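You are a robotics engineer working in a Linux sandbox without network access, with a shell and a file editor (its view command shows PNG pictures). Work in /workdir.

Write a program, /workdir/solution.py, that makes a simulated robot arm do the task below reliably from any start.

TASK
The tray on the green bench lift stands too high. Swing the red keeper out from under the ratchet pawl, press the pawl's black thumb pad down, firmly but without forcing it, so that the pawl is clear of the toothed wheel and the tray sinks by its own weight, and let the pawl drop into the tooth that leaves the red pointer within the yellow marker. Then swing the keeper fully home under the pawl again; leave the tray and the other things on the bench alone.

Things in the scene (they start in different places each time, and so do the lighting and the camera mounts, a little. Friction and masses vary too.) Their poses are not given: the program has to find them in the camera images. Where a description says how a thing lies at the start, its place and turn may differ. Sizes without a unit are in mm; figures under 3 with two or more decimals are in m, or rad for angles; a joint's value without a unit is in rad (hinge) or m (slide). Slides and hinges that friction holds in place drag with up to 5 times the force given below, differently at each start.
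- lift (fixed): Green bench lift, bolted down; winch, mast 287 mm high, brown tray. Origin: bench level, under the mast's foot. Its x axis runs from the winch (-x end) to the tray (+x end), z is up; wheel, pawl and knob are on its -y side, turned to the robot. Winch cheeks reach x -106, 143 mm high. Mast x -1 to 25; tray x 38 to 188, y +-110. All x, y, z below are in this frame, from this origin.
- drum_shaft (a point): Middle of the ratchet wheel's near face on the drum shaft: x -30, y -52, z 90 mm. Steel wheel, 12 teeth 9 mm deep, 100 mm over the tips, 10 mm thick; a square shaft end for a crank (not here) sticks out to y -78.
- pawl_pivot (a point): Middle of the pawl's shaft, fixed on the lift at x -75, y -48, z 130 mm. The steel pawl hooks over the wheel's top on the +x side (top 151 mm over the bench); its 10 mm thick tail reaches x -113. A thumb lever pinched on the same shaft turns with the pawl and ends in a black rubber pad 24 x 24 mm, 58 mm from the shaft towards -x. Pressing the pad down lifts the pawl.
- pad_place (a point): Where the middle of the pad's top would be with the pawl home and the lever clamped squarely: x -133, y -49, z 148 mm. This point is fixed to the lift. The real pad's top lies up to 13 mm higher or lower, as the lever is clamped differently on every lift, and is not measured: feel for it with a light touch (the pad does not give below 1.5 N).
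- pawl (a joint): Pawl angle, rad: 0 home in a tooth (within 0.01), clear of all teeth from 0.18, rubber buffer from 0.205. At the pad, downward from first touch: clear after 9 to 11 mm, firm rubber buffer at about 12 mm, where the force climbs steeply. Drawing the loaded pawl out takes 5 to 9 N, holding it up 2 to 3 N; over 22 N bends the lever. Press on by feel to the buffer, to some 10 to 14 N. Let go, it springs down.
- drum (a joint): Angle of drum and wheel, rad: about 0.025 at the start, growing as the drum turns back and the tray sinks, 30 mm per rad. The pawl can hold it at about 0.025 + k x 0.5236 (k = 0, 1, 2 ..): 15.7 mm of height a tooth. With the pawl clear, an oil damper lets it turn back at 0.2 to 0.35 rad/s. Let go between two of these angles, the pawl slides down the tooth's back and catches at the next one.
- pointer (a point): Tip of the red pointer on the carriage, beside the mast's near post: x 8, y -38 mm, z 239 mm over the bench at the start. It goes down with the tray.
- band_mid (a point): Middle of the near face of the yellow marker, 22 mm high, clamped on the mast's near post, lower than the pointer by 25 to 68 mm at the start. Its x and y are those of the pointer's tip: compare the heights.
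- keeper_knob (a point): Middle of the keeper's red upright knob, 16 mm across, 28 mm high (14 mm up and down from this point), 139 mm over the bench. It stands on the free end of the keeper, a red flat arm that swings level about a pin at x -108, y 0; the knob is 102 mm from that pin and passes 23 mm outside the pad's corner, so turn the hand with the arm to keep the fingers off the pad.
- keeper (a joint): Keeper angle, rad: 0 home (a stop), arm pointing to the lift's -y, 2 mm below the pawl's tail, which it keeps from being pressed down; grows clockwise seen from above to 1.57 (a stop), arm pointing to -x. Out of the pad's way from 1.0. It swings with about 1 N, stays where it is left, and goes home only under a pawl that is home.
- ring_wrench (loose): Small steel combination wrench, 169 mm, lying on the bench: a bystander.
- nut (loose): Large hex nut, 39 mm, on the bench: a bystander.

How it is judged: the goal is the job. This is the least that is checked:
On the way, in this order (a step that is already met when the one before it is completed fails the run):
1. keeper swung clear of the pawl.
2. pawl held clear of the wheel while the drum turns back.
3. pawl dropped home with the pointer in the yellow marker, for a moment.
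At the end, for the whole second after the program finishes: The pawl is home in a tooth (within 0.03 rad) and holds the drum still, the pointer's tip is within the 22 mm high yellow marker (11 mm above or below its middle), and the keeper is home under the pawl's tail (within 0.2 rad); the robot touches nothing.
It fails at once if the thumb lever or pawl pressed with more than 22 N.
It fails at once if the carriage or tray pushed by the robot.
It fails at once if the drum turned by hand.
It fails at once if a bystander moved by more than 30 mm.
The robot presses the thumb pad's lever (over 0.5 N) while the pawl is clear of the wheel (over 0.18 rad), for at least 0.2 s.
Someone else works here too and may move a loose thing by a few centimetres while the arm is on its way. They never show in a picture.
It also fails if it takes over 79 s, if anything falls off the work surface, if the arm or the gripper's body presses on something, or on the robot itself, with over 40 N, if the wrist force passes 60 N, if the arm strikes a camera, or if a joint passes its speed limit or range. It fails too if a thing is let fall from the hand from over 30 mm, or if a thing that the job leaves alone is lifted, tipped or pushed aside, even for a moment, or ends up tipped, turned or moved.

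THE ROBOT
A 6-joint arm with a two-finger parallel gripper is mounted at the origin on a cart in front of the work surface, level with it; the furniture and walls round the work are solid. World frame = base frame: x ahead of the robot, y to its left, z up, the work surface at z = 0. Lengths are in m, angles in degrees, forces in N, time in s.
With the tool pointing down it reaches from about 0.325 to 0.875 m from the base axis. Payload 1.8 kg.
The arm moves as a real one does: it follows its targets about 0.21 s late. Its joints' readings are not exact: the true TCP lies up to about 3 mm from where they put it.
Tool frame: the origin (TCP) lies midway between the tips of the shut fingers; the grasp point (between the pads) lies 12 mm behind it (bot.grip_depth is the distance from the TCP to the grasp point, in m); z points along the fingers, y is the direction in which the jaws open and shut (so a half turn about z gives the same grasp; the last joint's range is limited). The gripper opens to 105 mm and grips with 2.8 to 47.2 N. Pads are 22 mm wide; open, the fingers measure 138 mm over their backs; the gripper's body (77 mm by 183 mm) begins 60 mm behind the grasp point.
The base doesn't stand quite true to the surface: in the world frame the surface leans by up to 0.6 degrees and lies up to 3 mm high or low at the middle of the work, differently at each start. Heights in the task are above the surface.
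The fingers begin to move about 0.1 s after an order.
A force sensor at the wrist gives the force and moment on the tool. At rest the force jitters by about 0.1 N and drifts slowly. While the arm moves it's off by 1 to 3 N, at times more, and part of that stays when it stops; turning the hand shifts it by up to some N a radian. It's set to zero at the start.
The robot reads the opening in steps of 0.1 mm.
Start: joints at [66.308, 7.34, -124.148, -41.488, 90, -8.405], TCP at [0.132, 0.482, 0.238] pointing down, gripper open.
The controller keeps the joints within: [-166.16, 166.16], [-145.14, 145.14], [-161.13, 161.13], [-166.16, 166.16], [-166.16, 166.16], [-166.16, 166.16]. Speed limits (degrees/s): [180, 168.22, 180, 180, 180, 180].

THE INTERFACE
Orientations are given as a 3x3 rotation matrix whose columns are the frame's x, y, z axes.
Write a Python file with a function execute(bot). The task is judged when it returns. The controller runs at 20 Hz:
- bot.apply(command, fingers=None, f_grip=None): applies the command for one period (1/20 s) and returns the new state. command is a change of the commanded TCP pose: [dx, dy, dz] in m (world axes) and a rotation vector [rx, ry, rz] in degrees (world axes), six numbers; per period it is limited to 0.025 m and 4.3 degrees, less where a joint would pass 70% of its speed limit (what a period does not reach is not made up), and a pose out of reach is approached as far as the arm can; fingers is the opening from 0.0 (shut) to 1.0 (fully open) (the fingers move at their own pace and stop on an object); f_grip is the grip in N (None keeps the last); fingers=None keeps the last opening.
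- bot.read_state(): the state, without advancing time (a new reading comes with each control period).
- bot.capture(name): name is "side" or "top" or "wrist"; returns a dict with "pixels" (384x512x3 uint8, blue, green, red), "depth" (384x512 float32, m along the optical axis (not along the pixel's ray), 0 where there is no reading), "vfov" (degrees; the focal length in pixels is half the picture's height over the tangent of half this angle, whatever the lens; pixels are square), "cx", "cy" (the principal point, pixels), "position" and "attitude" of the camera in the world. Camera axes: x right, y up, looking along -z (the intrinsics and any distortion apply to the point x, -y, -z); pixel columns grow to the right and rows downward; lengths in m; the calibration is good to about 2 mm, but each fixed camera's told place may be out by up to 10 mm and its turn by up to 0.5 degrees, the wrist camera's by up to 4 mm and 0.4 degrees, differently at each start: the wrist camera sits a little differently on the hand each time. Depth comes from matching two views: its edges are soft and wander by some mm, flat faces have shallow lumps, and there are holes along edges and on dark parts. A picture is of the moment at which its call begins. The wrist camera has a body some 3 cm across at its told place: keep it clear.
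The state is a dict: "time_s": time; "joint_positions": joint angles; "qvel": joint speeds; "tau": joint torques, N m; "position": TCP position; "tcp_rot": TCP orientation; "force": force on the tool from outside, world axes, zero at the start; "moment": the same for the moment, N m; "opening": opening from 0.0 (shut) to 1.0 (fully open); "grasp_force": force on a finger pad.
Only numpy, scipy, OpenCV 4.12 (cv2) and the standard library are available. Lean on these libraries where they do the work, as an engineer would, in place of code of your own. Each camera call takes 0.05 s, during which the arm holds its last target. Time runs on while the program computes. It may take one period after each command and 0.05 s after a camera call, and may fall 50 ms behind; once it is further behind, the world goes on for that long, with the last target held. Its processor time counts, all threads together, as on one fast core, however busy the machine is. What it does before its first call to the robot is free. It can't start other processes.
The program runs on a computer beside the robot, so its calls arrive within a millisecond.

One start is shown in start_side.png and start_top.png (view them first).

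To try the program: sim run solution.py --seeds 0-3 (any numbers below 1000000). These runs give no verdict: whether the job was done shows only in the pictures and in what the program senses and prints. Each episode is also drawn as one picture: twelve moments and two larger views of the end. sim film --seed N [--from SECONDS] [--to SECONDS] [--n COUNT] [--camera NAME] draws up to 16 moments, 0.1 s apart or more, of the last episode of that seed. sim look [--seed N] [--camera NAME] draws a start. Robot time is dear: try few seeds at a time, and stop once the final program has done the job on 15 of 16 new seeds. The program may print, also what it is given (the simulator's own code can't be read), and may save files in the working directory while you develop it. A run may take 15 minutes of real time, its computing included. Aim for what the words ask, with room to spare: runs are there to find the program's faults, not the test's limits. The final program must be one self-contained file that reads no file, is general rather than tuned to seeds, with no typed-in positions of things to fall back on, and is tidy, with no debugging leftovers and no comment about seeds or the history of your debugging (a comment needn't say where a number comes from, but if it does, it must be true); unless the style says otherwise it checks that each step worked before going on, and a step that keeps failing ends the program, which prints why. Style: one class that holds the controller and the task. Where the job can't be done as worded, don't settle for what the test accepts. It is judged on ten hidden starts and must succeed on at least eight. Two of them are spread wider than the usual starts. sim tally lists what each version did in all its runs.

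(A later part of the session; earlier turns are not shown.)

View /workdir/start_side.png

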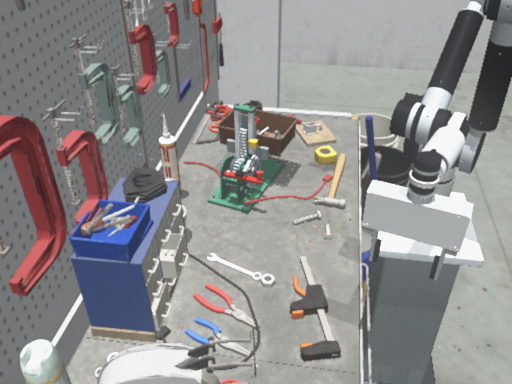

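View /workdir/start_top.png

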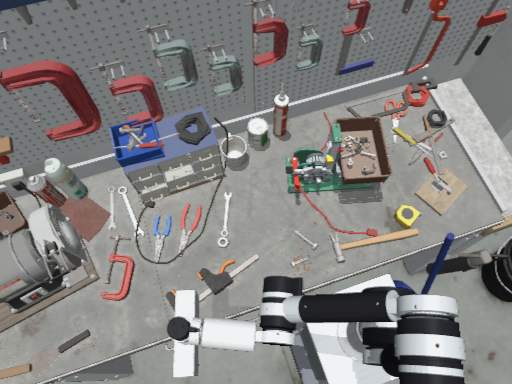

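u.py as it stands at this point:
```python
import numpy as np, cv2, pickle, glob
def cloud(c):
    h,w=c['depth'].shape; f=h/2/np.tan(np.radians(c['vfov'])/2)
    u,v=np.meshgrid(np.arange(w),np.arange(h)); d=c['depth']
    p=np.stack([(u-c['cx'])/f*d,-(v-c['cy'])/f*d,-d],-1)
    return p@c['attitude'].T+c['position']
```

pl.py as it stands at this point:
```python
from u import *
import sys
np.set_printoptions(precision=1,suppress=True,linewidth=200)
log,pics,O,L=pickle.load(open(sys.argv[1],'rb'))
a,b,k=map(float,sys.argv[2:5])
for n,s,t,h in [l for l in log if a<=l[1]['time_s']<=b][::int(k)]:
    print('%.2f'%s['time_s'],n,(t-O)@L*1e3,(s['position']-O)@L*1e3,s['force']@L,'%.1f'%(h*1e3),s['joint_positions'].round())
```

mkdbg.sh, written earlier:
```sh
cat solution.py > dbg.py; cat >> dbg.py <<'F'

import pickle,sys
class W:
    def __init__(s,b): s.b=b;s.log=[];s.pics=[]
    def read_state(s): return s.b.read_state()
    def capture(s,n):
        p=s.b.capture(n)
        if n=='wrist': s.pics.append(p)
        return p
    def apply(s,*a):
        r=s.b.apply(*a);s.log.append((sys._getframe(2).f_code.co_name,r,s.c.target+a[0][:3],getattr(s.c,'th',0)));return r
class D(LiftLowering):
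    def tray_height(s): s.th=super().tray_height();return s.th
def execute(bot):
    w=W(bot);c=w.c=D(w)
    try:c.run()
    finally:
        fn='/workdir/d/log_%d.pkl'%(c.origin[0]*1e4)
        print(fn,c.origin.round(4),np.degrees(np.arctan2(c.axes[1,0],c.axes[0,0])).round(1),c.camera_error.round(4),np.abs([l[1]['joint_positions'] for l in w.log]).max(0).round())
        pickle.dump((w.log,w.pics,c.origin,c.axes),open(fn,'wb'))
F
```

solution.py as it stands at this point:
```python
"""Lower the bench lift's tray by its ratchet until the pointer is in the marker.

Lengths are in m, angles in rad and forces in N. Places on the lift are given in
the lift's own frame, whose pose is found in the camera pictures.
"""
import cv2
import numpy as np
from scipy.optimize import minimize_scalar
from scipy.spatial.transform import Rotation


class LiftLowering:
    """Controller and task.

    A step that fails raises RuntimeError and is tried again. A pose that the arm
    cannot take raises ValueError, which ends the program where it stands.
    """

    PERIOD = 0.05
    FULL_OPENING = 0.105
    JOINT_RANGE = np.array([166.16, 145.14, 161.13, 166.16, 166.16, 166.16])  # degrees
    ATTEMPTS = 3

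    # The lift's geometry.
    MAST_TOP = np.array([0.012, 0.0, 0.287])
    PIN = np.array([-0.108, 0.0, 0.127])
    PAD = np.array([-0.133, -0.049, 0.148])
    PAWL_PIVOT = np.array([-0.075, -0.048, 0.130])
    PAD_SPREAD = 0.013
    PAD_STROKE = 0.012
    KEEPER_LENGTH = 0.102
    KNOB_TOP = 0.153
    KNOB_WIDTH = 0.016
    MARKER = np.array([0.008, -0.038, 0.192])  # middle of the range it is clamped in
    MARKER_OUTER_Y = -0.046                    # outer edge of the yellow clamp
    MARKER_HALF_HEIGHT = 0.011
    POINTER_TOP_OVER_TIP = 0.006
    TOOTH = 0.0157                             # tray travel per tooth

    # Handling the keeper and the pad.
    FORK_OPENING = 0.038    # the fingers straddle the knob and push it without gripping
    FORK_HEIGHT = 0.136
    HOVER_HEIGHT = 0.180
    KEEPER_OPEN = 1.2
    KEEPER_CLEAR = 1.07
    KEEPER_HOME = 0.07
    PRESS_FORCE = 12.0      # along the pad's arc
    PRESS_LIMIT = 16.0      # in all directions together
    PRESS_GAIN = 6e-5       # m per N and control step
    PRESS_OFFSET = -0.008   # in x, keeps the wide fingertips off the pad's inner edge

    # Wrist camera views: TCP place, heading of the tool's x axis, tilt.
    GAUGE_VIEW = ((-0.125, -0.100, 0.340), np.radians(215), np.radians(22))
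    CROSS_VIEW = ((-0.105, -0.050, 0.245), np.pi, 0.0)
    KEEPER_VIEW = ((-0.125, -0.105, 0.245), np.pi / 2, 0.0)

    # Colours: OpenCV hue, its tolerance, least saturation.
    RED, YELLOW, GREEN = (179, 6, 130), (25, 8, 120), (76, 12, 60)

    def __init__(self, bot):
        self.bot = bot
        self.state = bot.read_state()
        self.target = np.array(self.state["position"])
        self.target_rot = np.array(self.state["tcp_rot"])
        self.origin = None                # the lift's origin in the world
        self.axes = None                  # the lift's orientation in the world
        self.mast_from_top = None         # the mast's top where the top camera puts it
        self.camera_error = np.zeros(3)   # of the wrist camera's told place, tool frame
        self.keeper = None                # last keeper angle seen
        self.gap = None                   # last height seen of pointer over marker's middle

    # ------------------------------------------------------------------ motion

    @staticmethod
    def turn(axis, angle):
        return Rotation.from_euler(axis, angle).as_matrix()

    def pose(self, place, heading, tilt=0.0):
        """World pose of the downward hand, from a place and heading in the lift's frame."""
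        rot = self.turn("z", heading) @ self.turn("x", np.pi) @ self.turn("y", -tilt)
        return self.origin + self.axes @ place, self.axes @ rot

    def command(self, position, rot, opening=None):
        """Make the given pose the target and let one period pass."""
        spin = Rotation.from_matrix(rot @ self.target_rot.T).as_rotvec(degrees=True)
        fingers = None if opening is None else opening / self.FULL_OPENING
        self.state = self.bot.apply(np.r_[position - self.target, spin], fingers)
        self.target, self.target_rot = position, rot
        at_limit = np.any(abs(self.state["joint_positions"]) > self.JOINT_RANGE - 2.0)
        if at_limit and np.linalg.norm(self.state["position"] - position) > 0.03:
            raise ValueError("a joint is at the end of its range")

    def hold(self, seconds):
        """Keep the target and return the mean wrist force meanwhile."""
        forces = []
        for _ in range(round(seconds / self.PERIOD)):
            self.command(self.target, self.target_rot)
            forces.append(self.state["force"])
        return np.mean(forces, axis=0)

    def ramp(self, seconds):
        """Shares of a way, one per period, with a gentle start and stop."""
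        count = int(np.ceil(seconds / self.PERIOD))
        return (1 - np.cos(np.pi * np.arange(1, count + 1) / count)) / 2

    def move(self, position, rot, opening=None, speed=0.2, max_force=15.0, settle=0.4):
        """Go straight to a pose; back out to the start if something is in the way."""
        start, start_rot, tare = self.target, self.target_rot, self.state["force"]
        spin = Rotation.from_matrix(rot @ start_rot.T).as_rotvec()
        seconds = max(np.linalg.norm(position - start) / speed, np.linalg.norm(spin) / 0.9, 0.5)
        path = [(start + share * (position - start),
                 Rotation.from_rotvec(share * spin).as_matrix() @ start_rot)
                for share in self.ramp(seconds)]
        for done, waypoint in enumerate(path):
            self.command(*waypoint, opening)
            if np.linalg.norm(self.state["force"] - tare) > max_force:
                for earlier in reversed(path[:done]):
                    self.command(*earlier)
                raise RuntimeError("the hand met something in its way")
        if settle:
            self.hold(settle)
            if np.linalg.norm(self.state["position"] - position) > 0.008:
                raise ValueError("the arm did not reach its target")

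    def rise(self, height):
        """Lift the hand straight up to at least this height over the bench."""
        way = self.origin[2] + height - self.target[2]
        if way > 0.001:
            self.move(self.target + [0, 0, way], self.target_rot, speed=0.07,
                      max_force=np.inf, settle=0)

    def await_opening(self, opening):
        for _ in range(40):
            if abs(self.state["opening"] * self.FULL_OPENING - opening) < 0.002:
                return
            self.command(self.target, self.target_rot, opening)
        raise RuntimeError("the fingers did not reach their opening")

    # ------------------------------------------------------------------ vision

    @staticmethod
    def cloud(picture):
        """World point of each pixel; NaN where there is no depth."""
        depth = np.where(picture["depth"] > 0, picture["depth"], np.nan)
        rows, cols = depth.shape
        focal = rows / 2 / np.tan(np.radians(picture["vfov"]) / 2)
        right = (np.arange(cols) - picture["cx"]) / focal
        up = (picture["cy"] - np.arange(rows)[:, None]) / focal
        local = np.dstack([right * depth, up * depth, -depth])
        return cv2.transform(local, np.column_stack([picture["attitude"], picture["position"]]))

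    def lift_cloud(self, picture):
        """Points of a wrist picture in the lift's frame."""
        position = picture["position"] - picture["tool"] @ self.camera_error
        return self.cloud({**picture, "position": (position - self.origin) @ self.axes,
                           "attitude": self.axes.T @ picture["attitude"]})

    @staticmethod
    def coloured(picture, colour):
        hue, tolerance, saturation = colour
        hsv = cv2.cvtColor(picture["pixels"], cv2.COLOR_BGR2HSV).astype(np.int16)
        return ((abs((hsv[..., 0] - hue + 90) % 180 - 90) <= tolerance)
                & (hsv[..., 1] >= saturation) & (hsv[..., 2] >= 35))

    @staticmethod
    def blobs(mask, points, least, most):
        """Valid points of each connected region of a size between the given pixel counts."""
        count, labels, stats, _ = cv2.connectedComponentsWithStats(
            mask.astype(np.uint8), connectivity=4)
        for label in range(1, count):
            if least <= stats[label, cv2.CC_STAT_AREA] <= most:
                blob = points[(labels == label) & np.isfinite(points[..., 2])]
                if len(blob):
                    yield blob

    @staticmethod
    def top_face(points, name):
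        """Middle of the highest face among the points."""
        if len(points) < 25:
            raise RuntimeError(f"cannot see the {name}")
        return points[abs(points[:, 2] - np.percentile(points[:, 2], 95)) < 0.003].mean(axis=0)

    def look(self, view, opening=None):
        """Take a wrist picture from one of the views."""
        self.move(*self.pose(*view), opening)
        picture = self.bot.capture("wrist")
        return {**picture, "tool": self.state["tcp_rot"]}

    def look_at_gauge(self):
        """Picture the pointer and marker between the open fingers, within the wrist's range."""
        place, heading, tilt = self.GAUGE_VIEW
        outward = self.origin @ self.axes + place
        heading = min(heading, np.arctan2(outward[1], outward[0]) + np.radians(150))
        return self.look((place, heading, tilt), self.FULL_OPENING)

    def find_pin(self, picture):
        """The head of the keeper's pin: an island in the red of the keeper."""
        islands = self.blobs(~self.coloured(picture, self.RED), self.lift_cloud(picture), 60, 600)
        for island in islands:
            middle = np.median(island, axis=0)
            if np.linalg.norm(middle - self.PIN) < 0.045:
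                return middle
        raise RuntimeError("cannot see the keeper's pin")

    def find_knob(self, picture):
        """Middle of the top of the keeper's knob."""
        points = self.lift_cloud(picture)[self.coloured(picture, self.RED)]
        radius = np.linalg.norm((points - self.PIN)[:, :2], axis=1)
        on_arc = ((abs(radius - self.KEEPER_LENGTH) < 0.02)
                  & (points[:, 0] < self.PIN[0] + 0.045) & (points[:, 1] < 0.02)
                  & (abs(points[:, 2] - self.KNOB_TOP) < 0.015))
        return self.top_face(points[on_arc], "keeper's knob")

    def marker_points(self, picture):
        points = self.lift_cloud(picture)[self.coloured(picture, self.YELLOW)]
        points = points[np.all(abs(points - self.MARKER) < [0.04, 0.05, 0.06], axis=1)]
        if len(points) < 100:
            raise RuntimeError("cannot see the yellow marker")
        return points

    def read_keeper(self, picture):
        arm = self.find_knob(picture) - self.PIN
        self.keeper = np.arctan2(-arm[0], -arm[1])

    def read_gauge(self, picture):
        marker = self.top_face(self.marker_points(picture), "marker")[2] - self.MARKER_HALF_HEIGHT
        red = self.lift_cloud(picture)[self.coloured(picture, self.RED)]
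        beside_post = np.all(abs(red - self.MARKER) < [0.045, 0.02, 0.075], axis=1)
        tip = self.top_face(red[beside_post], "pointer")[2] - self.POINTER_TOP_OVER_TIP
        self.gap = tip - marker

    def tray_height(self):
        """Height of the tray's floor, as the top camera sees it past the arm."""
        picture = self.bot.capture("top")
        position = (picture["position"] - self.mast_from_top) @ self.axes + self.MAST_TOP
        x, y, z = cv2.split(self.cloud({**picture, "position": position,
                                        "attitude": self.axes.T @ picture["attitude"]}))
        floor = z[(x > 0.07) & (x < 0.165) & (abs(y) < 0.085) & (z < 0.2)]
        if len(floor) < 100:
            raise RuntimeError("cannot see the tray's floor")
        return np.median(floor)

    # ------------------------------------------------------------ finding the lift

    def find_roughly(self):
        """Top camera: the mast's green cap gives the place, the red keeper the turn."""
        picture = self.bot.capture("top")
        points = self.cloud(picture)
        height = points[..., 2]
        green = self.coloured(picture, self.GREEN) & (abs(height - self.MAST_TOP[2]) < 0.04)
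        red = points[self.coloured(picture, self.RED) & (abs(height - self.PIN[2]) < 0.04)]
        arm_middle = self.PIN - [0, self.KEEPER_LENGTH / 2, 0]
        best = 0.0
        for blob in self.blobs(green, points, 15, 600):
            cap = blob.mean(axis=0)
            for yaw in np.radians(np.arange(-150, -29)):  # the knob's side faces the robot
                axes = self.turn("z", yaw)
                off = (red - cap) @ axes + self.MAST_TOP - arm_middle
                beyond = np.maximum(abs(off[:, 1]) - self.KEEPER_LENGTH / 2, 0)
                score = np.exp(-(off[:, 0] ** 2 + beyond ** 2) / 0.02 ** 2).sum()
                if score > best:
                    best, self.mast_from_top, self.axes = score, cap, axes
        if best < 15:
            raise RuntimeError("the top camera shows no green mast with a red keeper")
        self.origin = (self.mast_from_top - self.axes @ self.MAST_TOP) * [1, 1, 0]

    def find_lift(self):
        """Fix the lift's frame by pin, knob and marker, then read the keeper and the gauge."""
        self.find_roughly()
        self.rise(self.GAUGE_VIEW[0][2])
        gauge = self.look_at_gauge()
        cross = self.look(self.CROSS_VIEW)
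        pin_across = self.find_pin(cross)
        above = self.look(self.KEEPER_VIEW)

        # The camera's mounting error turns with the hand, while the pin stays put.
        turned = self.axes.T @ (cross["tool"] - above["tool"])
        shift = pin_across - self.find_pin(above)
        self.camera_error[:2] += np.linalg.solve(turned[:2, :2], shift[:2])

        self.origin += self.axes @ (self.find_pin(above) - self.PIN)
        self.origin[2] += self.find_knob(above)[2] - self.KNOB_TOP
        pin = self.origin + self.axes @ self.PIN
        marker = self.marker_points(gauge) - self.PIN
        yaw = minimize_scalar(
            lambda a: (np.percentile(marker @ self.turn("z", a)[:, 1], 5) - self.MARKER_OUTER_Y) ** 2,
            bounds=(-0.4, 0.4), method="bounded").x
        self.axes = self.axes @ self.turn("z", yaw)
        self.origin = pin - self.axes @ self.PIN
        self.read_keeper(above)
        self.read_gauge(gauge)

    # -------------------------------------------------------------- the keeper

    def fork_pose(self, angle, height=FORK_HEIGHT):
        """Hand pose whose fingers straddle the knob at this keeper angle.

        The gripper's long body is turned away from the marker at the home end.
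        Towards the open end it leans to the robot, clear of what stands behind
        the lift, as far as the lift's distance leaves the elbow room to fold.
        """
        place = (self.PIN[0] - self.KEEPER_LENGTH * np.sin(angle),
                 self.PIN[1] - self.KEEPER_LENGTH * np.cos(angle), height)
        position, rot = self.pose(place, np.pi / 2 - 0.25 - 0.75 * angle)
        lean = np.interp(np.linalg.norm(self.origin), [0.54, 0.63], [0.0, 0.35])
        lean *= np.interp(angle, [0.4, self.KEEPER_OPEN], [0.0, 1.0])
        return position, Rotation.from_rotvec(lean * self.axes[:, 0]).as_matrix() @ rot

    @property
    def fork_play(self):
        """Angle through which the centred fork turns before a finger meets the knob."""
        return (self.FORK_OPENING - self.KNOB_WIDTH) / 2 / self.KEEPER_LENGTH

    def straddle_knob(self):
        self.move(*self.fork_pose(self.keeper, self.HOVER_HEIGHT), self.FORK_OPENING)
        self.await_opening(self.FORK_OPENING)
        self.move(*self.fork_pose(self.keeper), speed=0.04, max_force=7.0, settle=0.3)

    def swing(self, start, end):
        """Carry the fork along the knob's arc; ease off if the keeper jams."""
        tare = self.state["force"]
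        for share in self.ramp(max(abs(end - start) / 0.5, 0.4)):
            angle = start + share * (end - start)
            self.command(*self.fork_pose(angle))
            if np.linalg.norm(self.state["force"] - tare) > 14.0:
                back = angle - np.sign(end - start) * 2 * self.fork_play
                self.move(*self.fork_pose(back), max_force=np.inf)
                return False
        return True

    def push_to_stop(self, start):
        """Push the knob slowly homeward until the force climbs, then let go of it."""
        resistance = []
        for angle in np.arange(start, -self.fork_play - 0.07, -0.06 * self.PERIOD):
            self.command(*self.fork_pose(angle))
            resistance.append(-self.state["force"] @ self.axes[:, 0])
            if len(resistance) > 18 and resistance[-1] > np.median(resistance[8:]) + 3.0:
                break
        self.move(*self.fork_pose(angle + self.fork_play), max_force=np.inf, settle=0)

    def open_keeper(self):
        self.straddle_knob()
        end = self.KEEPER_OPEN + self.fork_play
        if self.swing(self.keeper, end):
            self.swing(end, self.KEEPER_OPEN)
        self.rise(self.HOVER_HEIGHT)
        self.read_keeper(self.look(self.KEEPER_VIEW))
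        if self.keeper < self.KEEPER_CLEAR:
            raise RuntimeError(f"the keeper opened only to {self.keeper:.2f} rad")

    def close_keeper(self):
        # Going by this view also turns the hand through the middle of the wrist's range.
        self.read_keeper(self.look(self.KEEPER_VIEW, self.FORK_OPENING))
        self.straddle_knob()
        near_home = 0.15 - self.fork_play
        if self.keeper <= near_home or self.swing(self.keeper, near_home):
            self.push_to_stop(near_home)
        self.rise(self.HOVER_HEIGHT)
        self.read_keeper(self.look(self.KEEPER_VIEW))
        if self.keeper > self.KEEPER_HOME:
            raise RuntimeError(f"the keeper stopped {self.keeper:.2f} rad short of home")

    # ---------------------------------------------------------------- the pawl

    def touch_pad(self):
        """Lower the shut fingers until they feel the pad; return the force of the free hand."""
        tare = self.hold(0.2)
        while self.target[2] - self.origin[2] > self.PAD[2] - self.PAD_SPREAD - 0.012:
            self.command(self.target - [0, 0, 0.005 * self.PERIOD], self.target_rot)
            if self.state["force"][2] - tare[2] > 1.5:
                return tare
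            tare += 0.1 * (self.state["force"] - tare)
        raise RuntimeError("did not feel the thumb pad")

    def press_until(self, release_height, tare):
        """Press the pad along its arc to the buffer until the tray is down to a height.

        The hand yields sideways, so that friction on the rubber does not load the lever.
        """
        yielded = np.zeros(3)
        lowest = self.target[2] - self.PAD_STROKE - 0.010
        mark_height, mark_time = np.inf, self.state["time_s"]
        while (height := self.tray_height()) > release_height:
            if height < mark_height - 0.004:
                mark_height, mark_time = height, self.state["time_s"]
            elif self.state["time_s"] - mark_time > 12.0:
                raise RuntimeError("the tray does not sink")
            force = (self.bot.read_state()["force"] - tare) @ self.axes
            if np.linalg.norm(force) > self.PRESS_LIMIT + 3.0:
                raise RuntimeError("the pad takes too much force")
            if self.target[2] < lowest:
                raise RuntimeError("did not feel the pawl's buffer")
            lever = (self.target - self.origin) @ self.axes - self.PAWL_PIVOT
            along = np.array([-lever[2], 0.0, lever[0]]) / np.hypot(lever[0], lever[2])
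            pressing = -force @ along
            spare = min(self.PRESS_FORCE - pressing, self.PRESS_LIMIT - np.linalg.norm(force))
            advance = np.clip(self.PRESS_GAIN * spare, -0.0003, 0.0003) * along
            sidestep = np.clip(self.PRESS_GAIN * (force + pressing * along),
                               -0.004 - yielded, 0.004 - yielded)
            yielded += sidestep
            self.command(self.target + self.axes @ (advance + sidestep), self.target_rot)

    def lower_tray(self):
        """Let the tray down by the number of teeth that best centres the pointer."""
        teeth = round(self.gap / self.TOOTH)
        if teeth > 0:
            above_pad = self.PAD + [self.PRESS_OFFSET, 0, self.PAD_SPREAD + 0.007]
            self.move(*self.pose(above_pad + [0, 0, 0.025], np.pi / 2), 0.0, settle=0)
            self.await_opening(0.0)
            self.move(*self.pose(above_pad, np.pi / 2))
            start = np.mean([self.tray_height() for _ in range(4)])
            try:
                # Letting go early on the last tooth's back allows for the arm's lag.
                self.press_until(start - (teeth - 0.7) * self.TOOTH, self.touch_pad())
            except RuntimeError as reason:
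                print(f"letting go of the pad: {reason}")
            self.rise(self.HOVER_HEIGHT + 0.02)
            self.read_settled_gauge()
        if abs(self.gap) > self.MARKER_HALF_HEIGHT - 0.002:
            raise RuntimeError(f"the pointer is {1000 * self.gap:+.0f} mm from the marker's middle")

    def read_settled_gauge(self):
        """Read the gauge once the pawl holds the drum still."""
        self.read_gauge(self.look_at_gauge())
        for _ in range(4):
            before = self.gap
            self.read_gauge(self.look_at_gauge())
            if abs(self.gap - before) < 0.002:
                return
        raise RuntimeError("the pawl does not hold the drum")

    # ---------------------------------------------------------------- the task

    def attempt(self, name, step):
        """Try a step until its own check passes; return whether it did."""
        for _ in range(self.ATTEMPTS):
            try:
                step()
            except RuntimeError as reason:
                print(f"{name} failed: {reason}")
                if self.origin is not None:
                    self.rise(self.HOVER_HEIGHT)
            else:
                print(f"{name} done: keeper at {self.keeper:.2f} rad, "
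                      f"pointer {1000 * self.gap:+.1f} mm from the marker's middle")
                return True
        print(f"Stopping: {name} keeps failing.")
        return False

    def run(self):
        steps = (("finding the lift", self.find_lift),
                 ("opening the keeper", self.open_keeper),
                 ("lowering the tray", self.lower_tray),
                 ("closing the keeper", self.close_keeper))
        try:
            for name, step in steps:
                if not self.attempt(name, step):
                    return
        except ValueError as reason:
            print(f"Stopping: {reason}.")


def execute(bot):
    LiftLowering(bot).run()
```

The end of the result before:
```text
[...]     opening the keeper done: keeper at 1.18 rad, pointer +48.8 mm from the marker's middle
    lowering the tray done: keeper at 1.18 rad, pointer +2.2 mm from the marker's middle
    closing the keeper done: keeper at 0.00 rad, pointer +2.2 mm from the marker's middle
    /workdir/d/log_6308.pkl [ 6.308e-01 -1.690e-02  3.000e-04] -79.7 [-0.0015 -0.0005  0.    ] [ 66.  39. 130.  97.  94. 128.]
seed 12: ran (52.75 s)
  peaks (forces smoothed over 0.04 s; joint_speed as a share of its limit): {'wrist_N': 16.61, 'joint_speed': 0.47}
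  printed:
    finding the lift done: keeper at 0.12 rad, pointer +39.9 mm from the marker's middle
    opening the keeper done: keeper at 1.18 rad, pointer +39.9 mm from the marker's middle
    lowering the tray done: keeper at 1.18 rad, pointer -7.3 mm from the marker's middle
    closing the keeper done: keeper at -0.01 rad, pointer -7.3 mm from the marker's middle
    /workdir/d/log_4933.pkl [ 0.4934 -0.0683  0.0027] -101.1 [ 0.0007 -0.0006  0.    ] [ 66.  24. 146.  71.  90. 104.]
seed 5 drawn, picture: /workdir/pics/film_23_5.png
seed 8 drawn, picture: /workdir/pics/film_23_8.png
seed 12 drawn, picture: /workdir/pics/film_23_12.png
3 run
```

```bash
cd /workdir; cat > sm.py <<'E'
from u import *
import itertools
np.set_printoptions(precision=1,suppress=True,linewidth=220)
ims=[]
for fn in sorted(glob.glob('d/log_*')):
    log,pics,O,L=pickle.load(open(fn,'rb'));out=[];mv=0
    for n,g in itertools.groupby(log,key=lambda l:l[0]):
        g=list(g);F=np.array([l[1]['force'] for l in g])@L;z=[(l[1]['position']-O)[2]*1e3 for l in g];N=np.linalg.norm(F,axis=1)
        if n=='touch_pad':out.append('touch %.0f'%z[-1])
        if n=='press_until':out.append('press %.1fs stroke %.1f max %.1f endFz %.1f drop %.1f'%(len(g)*.1,z[0]-z[-1],N.max(),F[-8:,2].mean(),(g[0][3]-g[-1][3])*1e3))
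        if n=='swing':out.append('sw %.1f'%N.max())
        if n=='push_to_stop':out.append('stop %.1fs x %.1f F %.1f/%.1f after %.1f'%(len(g)*.05,((g[-1][2]-O)@L)[0]*1e3,np.median(F[:,0]),F[-1,0],max(np.linalg.norm(l[1]['force']) for l in log if l[1]['time_s']>g[-1][1]['time_s'])))
    print(fn[6:10],' | '.join(out))
    c=pics[-3];f=192/np.tan(np.radians(c['vfov'])/2);q=(O+L@[.015,-.038,.195]-c['position'])@c['attitude']
    a=cv2.resize(cv2.getRectSubPix(c['pixels'],(100,100),(c['cx']+f*q[0]/-q[2],c['cy']-f*q[1]/-q[2])),(240,240))
    b=cv2.resize(pics[-1]['pixels'][:280,150:430],(240,240));cv2.putText(a,fn[6:10],(2,18),0,.6,(255,255,255),2)
    ims.append(np.hstack([a,b]))
while len(ims)%4: ims.append(ims[0]*0)
cv2.imwrite('o.png',np.vstack([np.hstack(ims[i:i+4]) for i in range(0,len(ims),4)]))
E
python3 sm.py; python3 pl.py d/log_4933.pkl 15 60 3 | grep -e press -e push; sim film --seed 5 --from 11 --to 14 --n 4 --camera top;  sim film --seed 12 --from 52 --to 52.5 --n 1 --camera side
```

View /workdir/o.png

View /workdir/pics/film_23_5.png

```text
4933 sw 4.2 | touch 136 | press 8.9s stroke 11.4 max 14.8 endFz 13.8 drop 35.2 | sw 3.8 | stop 3.2s x -93.4 F -2.4/-6.9 after 10.3
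6308 sw 5.4 | touch 157 | press 7.9s stroke 12.7 max 13.6 endFz 10.9 drop 33.9 | sw 7.4 | stop 2.9s x -94.9 F -4.5/-7.9 after 10.9
6494 sw 4.1 | touch 143 | press 11.3s stroke 11.4 max 14.7 endFz 9.8 drop 50.4 | sw 3.8 | stop 3.0s x -94.6 F -0.4/-4.2 after 7.4
24.20 press_until [-141.1  -49.3  133.7] [-141.7  -48.6  135.8] [-0.6 -4.3  6.8] 131.9 [   1.   20. -135.  -66.   90.   12.]
24.50 press_until [-141.2  -50.   132.8] [-141.7  -48.7  135.2] [-1.4 -3.1  7.2] 132.1 [   1.   20. -135.  -66.   90.   12.]
24.80 press_until [-141.5  -50.4  131.9] [-141.7  -48.8  134.6] [-2.4 -1.9  7.4] 131.7 [   1.   21. -135.  -66.   90.   12.]
25.10 press_until [-141.9  -50.7  131.1] [-141.7  -48.8  133.9] [-3.1 -1.7  6.9] 132.2 [   1.   21. -135.  -67.   90.   12.]
25.40 press_until [-141.9  -50.8  130.2] [-142.   -48.9  133.2] [1.  0.1 6. ] 132.1 [   1.   21. -136.  -67.   90.   12.]
25.70 press_until [-141.6  -50.7  129.3] [-142.   -48.9  132.3] [-0.2  0.2  6.4] 132.3 [   1.   21. -136.  -67.   90.   12.]
26.00 press_until [-141.5  -50.7  128.4] [-142.1  -48.9  131.4] [-1.1  0.1  6.2] 132.5 [   1.   21. -136.  -67.   90.   12.]
26.30 press_until [-141.5  -50.6  127.5] [-142.1  -48.9  130.5] [-1.2  0.4  6.2] 131.7 [   1.   21. -136.  -67.   90.   12.]
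26.60 press_until [-141.5  -50.5  126.6] [-142.1  -48.9  129.6] [-1.6  0.4  6.3] 132.5 [   1.   22. -136.  -68.   90.   12.]
26.90 press_until [-141.6  -50.5  125.6] [-142.1  -48.9  128.6] [-1.9 -0.1  5.7] 132.2 [   1.   22. -136.  -68.   90.   12.]
27.20 press_until [-141.7  -50.4  124.7] [-142.1  -48.9  127.6] [-2.7  0.   5.1] 131.5 [   1.   22. -136.  -68.   90.   12.]
27.50 press_until [-142.1  -50.2  123.8] [-142.1  -49.1  126.3] [-3.6  2.6  2.9] 132.2 [   1.   22. -136.  -68.   90.   12.]
27.80 press_until [-142.   -49.8  122.9] [-142.5  -49.4  125. ] [1.9 1.1 7.2] 129.8 [   1.   22. -136.  -68.   90.   12.]
28.10 press_until [-141.2  -49.9  122.6] [-142.6  -49.   124.7] [ 3.  -2.9 12.5] 128.9 [   1.   22. -136.  -69.   90.   12.]
28.40 press_until [-140.3  -50.3  122.7] [-142.5  -49.2  124.7] [ 2.8 -0.5 12.4] 127.4 [   1.   22. -136.  -69.   90.   12.]
28.70 press_until [-139.4  -50.2  122.9] [-142.5  -49.3  124.7] [ 2.6  1.3 12.6] 124.6 [   1.   22. -136.  -69.   90.   12.]
29.00 press_until [-138.6  -49.9  123. ] [-142.5  -49.4  124.6] [ 2.5  1.5 13. ] 122.3 [   1.   22. -136.  -69.   90.   12.]
29.30 press_until [-137.7  -49.6  123.2] [-142.5  -49.4  124.6] [ 2.4  1.2 13.2] 120.7 [   1.   22. -136.  -69.   90.   12.]
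29.60 press_until [-136.9  -49.4  123.5] [-142.5  -49.4  124.6] [ 2.5  0.9 13.1] 118.2 [   1.   22. -136.  -69.   90.   12.]
29.90 press_until [-136.8  -49.2  123.6] [-142.5  -49.4  124.6] [ 2.4  0.9 13. ] 117.2 [   1.   22. -136.  -69.   90.   12.]
30.20 press_until [-136.8  -49.1  123.8] [-142.5  -49.4  124.6] [ 2.4  0.9 13.1] 115.0 [   1.   22. -136.  -69.   90.   12.]
30.50 press_until [-136.8  -49.   124. ] [-142.5  -49.4  124.6] [ 2.4  0.6 13.3] 112.9 [   1.   22. -136.  -69.   90.   12.]
30.80 press_until [-136.8  -48.8  124.2] [-142.5  -49.4  124.6] [ 2.1  0.7 12.8] 111.0 [   1.   22. -136.  -69.   90.   12.]
31.10 press_until [-136.8  -48.7  124.4] [-142.5  -49.4  124.6] [ 2.3  0.6 12.9] 108.8 [   1.   22. -136.  -69.   90.   12.]
31.40 press_until [-136.9  -48.6  124.6] [-142.5  -49.4  124.6] [ 2.3  0.5 13.2] 106.6 [   1.   22. -136.  -69.   90.   12.]
31.70 press_until [-136.9  -48.4  124.8] [-142.5  -49.4  124.6] [ 2.3  0.4 13.2] 104.8 [   1.   22. -136.  -69.   90.   12.]
32.00 press_until [-136.9  -48.3  125. ] [-142.5  -49.4  124.6] [ 2.3  0.7 13. ] 103.1 [   1.   22. -136.  -69.   90.   12.]
32.30 press_until [-136.9  -48.2  125.2] [-142.5  -49.4  124.6] [ 2.5  0.6 13.4] 102.0 [   1.   22. -136.  -69.   90.   12.]
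32.60 press_until [-136.9  -48.1  125.4] [-142.5  -49.5  124.5] [ 2.2  1.9 14.1] 98.6 [   1.   22. -136.  -69.   90.   12.]
32.90 press_until [-136.9  -47.7  125.8] [-142.5  -49.5  124.5] [ 2.5  2.  14.3] 96.8 [   1.   22. -136.  -69.   90.   12.]
46.30 push_to_stop [-112.  -101.9  136. ] [-116.4 -103.1  135.9] [-2.3 -0.7  0.1] 96.4 [  -1.   15. -145.  -70.   90.   27.]
46.45 push_to_stop [-111.1 -102.   136. ] [-113.7 -102.3  136.5] [-2.8 -1.  -0.4] 96.4 [  -1.   15. -145.  -70.   90.   26.]
46.60 push_to_stop [-110.2 -102.   136. ] [-112.2 -102.   136.7] [-2.3 -1.3 -0. ] 96.4 [  -2.   15. -145.  -70.   90.   25.]
46.75 push_to_stop [-109.2 -102.   136. ] [-111.1 -101.9  136.8] [-2.4 -0.9 -0.6] 96.4 [  -2.   15. -146.  -70.   90.   25.]
46.90 push_to_stop [-108.3 -102.   136. ] [-110.1 -101.9  136.9] [-2.6 -0.7 -0.1] 96.4 [  -2.   15. -146.  -70.   90.   24.]
47.05 push_to_stop [-107.4 -102.   136. ] [-109.2 -101.9  136.9] [-2.3 -0.8 -0.5] 96.4 [  -2.   15. -146.  -70.   90.   24.]
47.20 push_to_stop [-106.5 -102.   136. ] [-108.3 -101.9  136.9] [-2.5 -0.8 -0.6] 96.4 [  -2.   15. -146.  -70.   90.   23.]
47.35 push_to_stop [-105.6 -102.   136. ] [-107.4 -101.9  136.9] [-2.7 -0.5  0.1] 96.4 [  -2.   15. -146.  -70.   90.   23.]
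47.50 push_to_stop [-104.7 -101.9  136. ] [-106.5 -101.8  136.9] [-2.3 -0.8  0.2] 96.4 [  -2.   15. -146.  -70.   90.   22.]
47.65 push_to_stop [-103.7 -101.9  136. ] [-105.5 -101.8  136.9] [-2.  -0.6  0.5] 96.4 [  -2.   15. -146.  -71.   90.   22.]
47.80 push_to_stop [-102.8 -101.9  136. ] [-104.6 -101.8  136.9] [-2.1 -1.   0.3] 96.4 [  -3.   15. -146.  -71.   90.   21.]
47.95 push_to_stop [-101.9 -101.8  136. ] [-103.7 -101.7  136.9] [-2.3 -1.2  0.5] 96.4 [  -3.   15. -146.  -71.   90.   21.]
48.10 push_to_stop [-101.  -101.8  136. ] [-102.8 -101.7  136.9] [-2.6 -0.7  0.7] 96.4 [  -3.   15. -146.  -71.   90.   20.]
48.25 push_to_stop [-100.1 -101.7  136. ] [-101.9 -101.6  136.9] [-2.3 -1.1  0.6] 96.4 [  -3.   15. -146.  -71.   90.   20.]
48.40 push_to_stop [ -99.2 -101.6  136. ] [-101.  -101.6  136.9] [-2.4 -0.9  0.3] 96.4 [  -3.   14. -146.  -71.   90.   19.]
48.55 push_to_stop [ -98.2 -101.5  136. ] [-100.  -101.5  136.9] [-2.4 -0.8  0.6] 96.4 [  -3.   14. -146.  -71.   90.   19.]
48.70 push_to_stop [ -97.3 -101.4  136. ] [ -99.1 -101.4  136.9] [-2.5 -0.8  0.9] 96.4 [  -3.   14. -146.  -71.   90.   18.]
48.85 push_to_stop [ -96.4 -101.3  136. ] [ -98.2 -101.4  136.9] [-2.3 -0.9  0.6] 96.4 [  -4.   14. -146.  -71.   90.   18.]
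49.00 push_to_stop [ -95.5 -101.2  136. ] [ -97.3 -101.3  136.9] [-2.3 -1.2  0.9] 96.4 [  -4.   14. -146.  -71.   90.   17.]
49.15 push_to_stop [ -94.6 -101.1  136. ] [ -96.4 -101.2  136.9] [-2.4 -1.   0.1] 96.4 [  -4.   14. -146.  -71.   90.   17.]
49.30 push_to_stop [ -93.7 -101.   136. ] [ -95.9 -101.1  136.9] [-5.3 -0.2 -0.3] 96.4 [  -4.   14. -146.  -71.   90.   16.]
picture: /workdir/pics/part_0_5.png
picture: /workdir/pics/part_1_12.png
```

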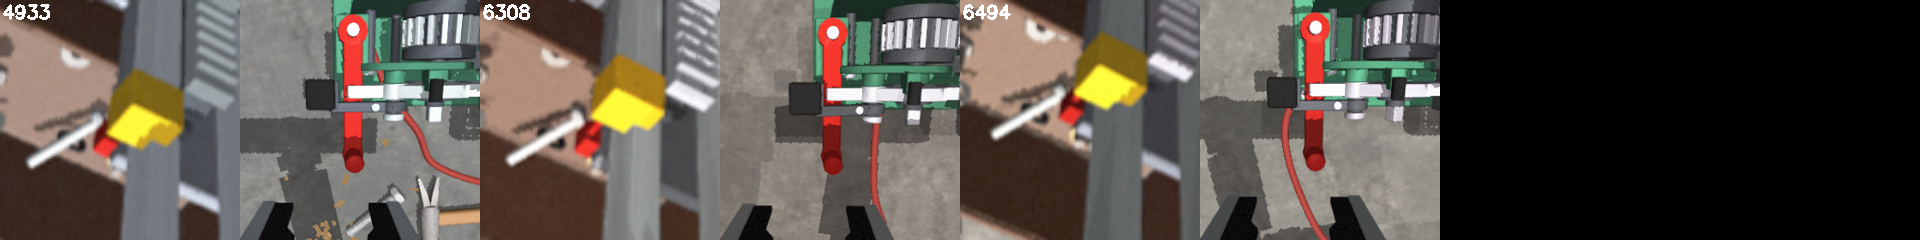

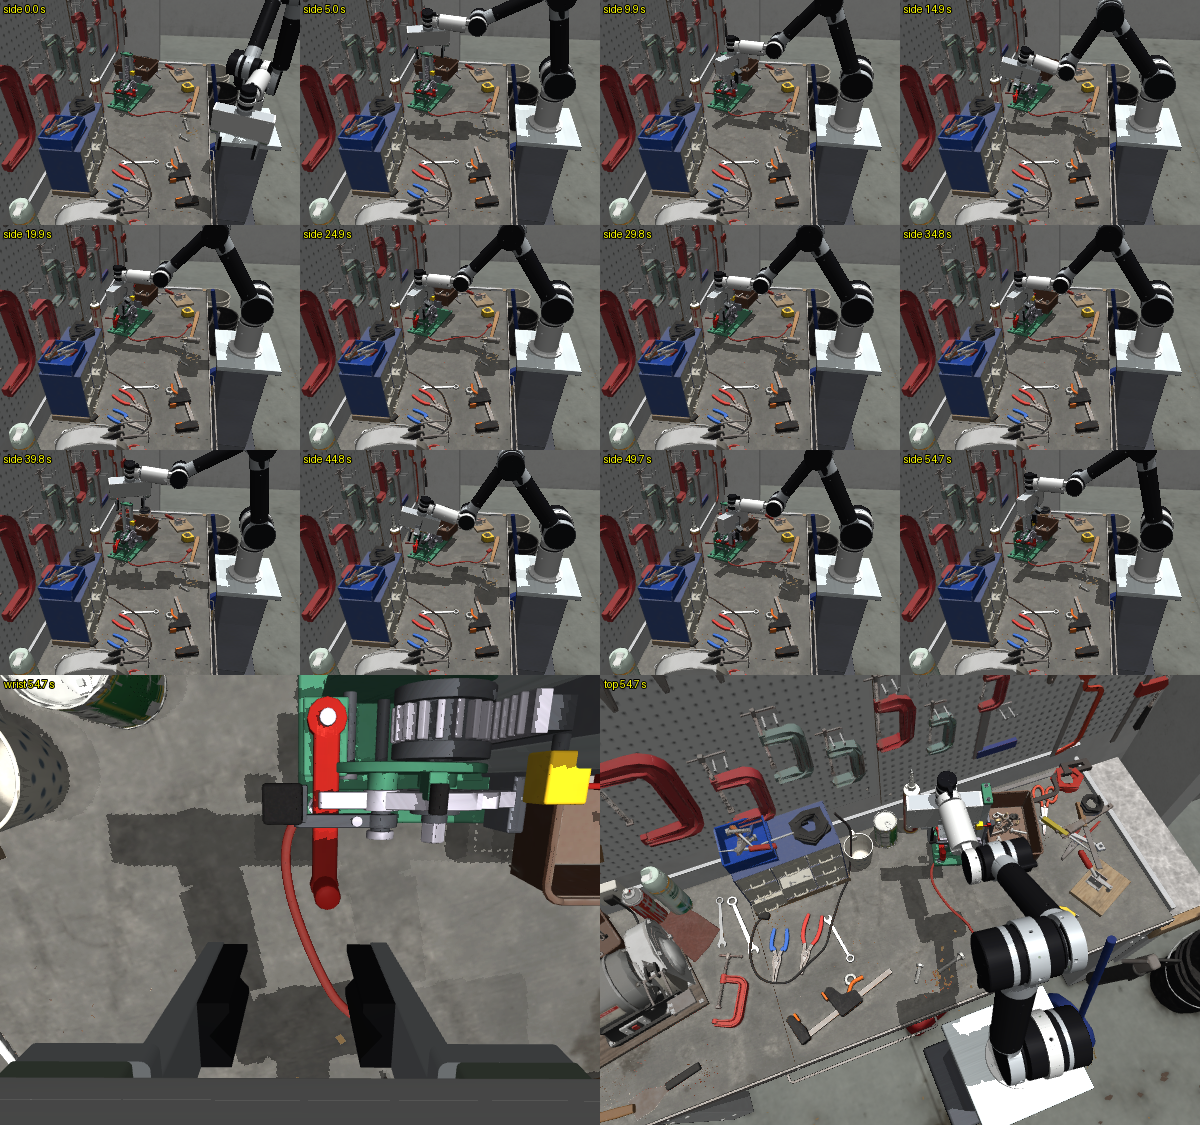

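```bash
cd /workdir; cat > g.py <<'E'
from u import *
from solution import LiftLowering as C
for fn in sorted(glob.glob('d/log_*')):
    log,pics,O,L=pickle.load(open(fn,'rb'));c=C.__new__(C);c.origin,c.axes,c.camera_error=O,L,np.zeros(3)
    for p in(pics[0],pics[-3]):
        p={**p,'tool':np.eye(3)};Q=c.lift_cloud(p);m=c.marker_points(p);red=Q[c.coloured(p,c.RED)];red=red[np.all(abs(red-c.MARKER)<[.045,.02,.075],axis=1)]
        g=Q[c.coloured(p,c.GREEN)];g=g[np.linalg.norm(g-c.MAST_TOP,axis=1)<.04]
        top=c.top_face(m,'')[2];cam=(p['position']-O)@L
        xf=np.median(m[(m[:,2]<top-.005)&(m[:,2]>top-.017)&(m[:,1]>np.percentile(m[:,1],35)),0])
        R=c.lift_cloud({**p,'depth':np.ones_like(p['depth'])})[c.coloured(p,c.YELLOW)]-cam;H=cam+R*((xf-cam[0])/R[:,:1]);H=H[(abs(H[:,1]+.033)<.008)&(abs(H[:,2]-top)<.04)]
        print(fn[6:10],'tip %.1f n %d (low %d) cap %.1f markertop %.1f height %.1f'%(c.top_face(red,'')[2]*1e3-6,len(red),(red[:,2]<red[:,2].max()-.025).sum(),c.top_face(g,'')[2]*1e3 if len(g)>25 else 0,top*1e3,(top-np.percentile(H[:,2],.5))*1e3))
E
python3 g.py
```

View /workdir/pics/part_1_12.png

```text
4933 tip 240.4 n 182 (low 1) cap 288.0 markertop 211.5 height 19.6
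4933 tip 193.4 n 67 (low 2) cap 288.1 markertop 211.7 height 20.2
6308 tip 239.3 n 176 (low 8) cap 286.9 markertop 201.5 height 19.3
6308 tip 192.3 n 109 (low 1) cap 286.7 markertop 201.1 height 18.8
6494 tip 237.2 n 169 (low 7) cap 285.4 markertop 189.0 height 18.6
6494 tip 175.5 n 88 (low 9) cap 285.6 markertop 189.3 height 18.8
```

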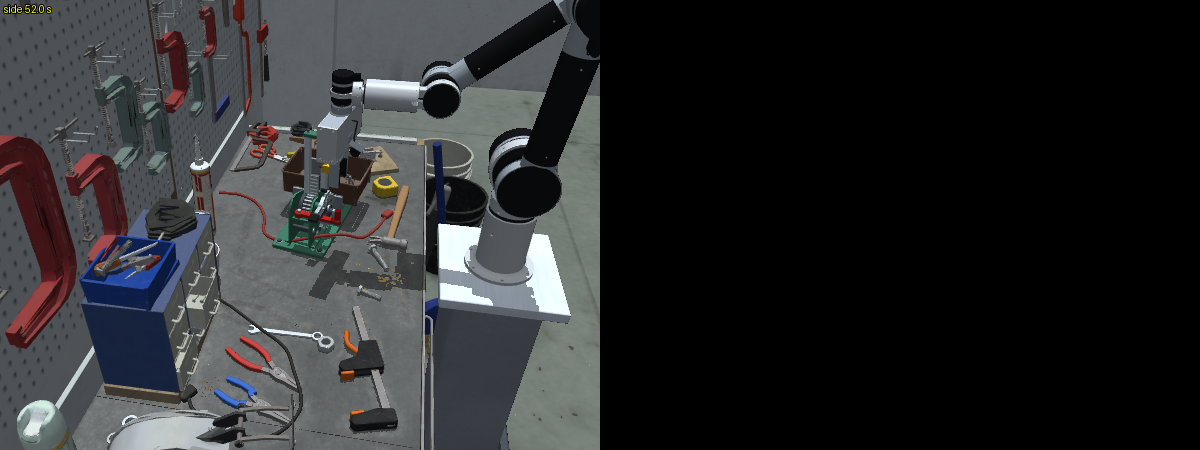

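```bash
cd /workdir; python3 - <<'E'
s=open('solution.py').read()
def rep(a,b):
    global s
    assert a in s,a
    s=s.replace(a,b)
rep('''            sidestep = np.clip(self.PRESS_GAIN * (force + pressing * along),
                               -0.004 - yielded, 0.004 - yielded)
''','''            sideways = force + pressing * along
            sideways -= np.clip(sideways, -self.SENSOR_BIAS, self.SENSOR_BIAS)
            sidestep = np.clip(self.PRESS_GAIN * sideways, -0.003 - yielded, 0.003 - yielded)
''')
rep("    PRESS_OFFSET","    SENSOR_BIAS = 1.5       # side forces up to this are ignored\n    PRESS_OFFSET")
rep('''        teeth = round(''','''        if self.gap is None:
            self.read_settled_gauge()
        teeth = round(''')
rep('''range(4)])
''','''range(4)])
            self.gap = None  # unknown again until it has been read
''')
rep("len(points) < 25","len(points) < 15")
rep("self.MARKER_HALF_HEIGHT - 0.002","self.MARKER_HALF_HEIGHT - 0.001")
rep("np.radians(150))","np.radians(143))")
open('solution.py','w').write(s)
E
rm d/log*; sh mkdbg.sh; sim run dbg.py --seeds 100-105 | grep -v -e drawn -e printed; python3 sm.py
```

View /workdir/o.png

```text
seed 100: ran (49.55 s)
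  peaks (forces smoothed over 0.04 s; joint_speed as a share of its limit): {'wrist_N': 13.47, 'joint_speed': 0.46}
    finding the lift done: keeper at 0.04 rad, pointer +34.1 mm from the marker's middle
    opening the keeper done: keeper at 1.19 rad, pointer +34.1 mm from the marker's middle
    lowering the tray done: keeper at 1.19 rad, pointer +2.9 mm from the marker's middle
    closing the keeper done: keeper at 0.01 rad, pointer +2.9 mm from the marker's middle
    /workdir/d/log_6362.pkl [ 0.6363 -0.1618 -0.0019] -104.9 [-0.0028  0.0001  0.    ] [ 66.  43. 124.  87.  91. 113.]
seed 101: ran (51.3 s)
  peaks (forces smoothed over 0.04 s; joint_speed as a share of its limit): {'wrist_N': 13.73, 'joint_speed': 0.49}
    finding the lift done: keeper at 0.02 rad, pointer +30.6 mm from the marker's middle
    opening the keeper done: keeper at 1.17 rad, pointer +30.6 mm from the marker's middle
    lowering the tray done: keeper at 1.17 rad, pointer +0.2 mm from the marker's middle
    closing the keeper done: keeper at -0.01 rad, pointer +0.2 mm from the marker's middle
    /workdir/d/log_5486.pkl [ 0.5486 -0.0988 -0.0006] -86.6 [-0.0022  0.0006  0.    ] [ 66.  25. 142.  71.  91. 130.]
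seed 102: ran (49.35 s)
  peaks (forces smoothed over 0.04 s; joint_speed as a share of its limit): {'wrist_N': 12.91, 'joint_speed': 0.46}
    finding the lift done: keeper at 0.04 rad, pointer +29.1 mm from the marker's middle
    opening the keeper done: keeper at 1.18 rad, pointer +29.1 mm from the marker's middle
    lowering the tray done: keeper at 1.18 rad, pointer -1.9 mm from the marker's middle
    closing the keeper done: keeper at 0.00 rad, pointer -1.9 mm from the marker's middle
    /workdir/d/log_5707.pkl [ 0.5708  0.0499 -0.006 ] -96.2 [ 0.0011 -0.0001  0.    ] [ 66.  35. 131.  67.  90.  98.]
seed 103: ran (53.15 s)
  peaks (forces smoothed over 0.04 s; joint_speed as a share of its limit): {'wrist_N': 14.74, 'joint_speed': 0.5}
    finding the lift done: keeper at 0.07 rad, pointer +55.3 mm from the marker's middle
    opening the keeper done: keeper at 1.17 rad, pointer +55.3 mm from the marker's middle
    lowering the tray done: keeper at 1.17 rad, pointer -6.6 mm from the marker's middle
    closing the keeper done: keeper at 0.00 rad, pointer -6.6 mm from the marker's middle
    /workdir/d/log_5603.pkl [ 0.5603 -0.1158 -0.0038] -77.2 [-0.0024  0.0022  0.    ] [ 66.  26. 143.  82.  92. 145.]
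seed 104: ran (48.6 s)
  peaks (forces smoothed over 0.04 s; joint_speed as a share of its limit): {'wrist_N': 14.4, 'joint_speed': 0.46}
    finding the lift done: keeper at 0.13 rad, pointer +36.2 mm from the marker's middle
    opening the keeper done: keeper at 1.18 rad, pointer +36.2 mm from the marker's middle
    lowering the tray done: keeper at 1.18 rad, pointer +4.8 mm from the marker's middle
    closing the keeper done: keeper at 0.00 rad, pointer +4.8 mm from the marker's middle
    /workdir/d/log_5580.pkl [ 0.558   0.0073 -0.0012] -101.8 [-0.0022 -0.0005  0.    ] [ 66.  33. 133.  65.  90.  96.]
seed 105: ran (48.5 s)
  peaks (forces smoothed over 0.04 s; joint_speed as a share of its limit): {'wrist_N': 14.7, 'joint_speed': 0.47}
    finding the lift done: keeper at 0.04 rad, pointer +30.3 mm from the marker's middle
    opening the keeper done: keeper at 1.18 rad, pointer +30.3 mm from the marker's middle
    lowering the tray done: keeper at 1.18 rad, pointer -1.1 mm from the marker's middle
    closing the keeper done: keeper at -0.00 rad, pointer -1.1 mm from the marker's middle
    /workdir/d/log_5568.pkl [0.5568 0.0724 0.0026] -89.1 [0.0004 0.0032 0.    ] [ 66.  31. 134.  65.  90. 103.]
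6 run
5486 sw 4.2 | touch 135 | press 6.6s stroke 11.4 max 13.6 endFz 12.6 drop 20.8 | sw 3.7 | stop 3.1s x -93.7 F -0.3/-4.1 after 8.8
5568 sw 5.6 | touch 144 | press 6.6s stroke 11.5 max 15.0 endFz 14.4 drop 20.1 | sw 4.6 | stop 3.0s x -94.3 F -0.3/-4.7 after 7.5
5580 sw 5.0 | touch 143 | press 6.6s stroke 11.5 max 14.8 endFz 14.3 drop 18.5 | sw 3.1 | stop 2.9s x -94.9 F -1.2/-5.1 after 9.5
5603 sw 6.3 | touch 143 | press 10.5s stroke 11.5 max 14.3 endFz 12.1 drop 51.7 | sw 3.8 | stop 3.0s x -94.3 F -1.2/-4.9 after 10.4
5707 sw 3.1 | touch 139 | press 6.3s stroke 11.2 max 13.3 endFz 12.9 drop 19.5 | sw 3.3 | stop 3.0s x -94.6 F -1.6/-6.1 after 9.5
6362 sw 6.8 | touch 143 | press 6.1s stroke 11.3 max 14.3 endFz 13.6 drop 18.9 | sw 6.1 | stop 2.9s x -95.2 F -3.0/-7.0 after 10.8
```

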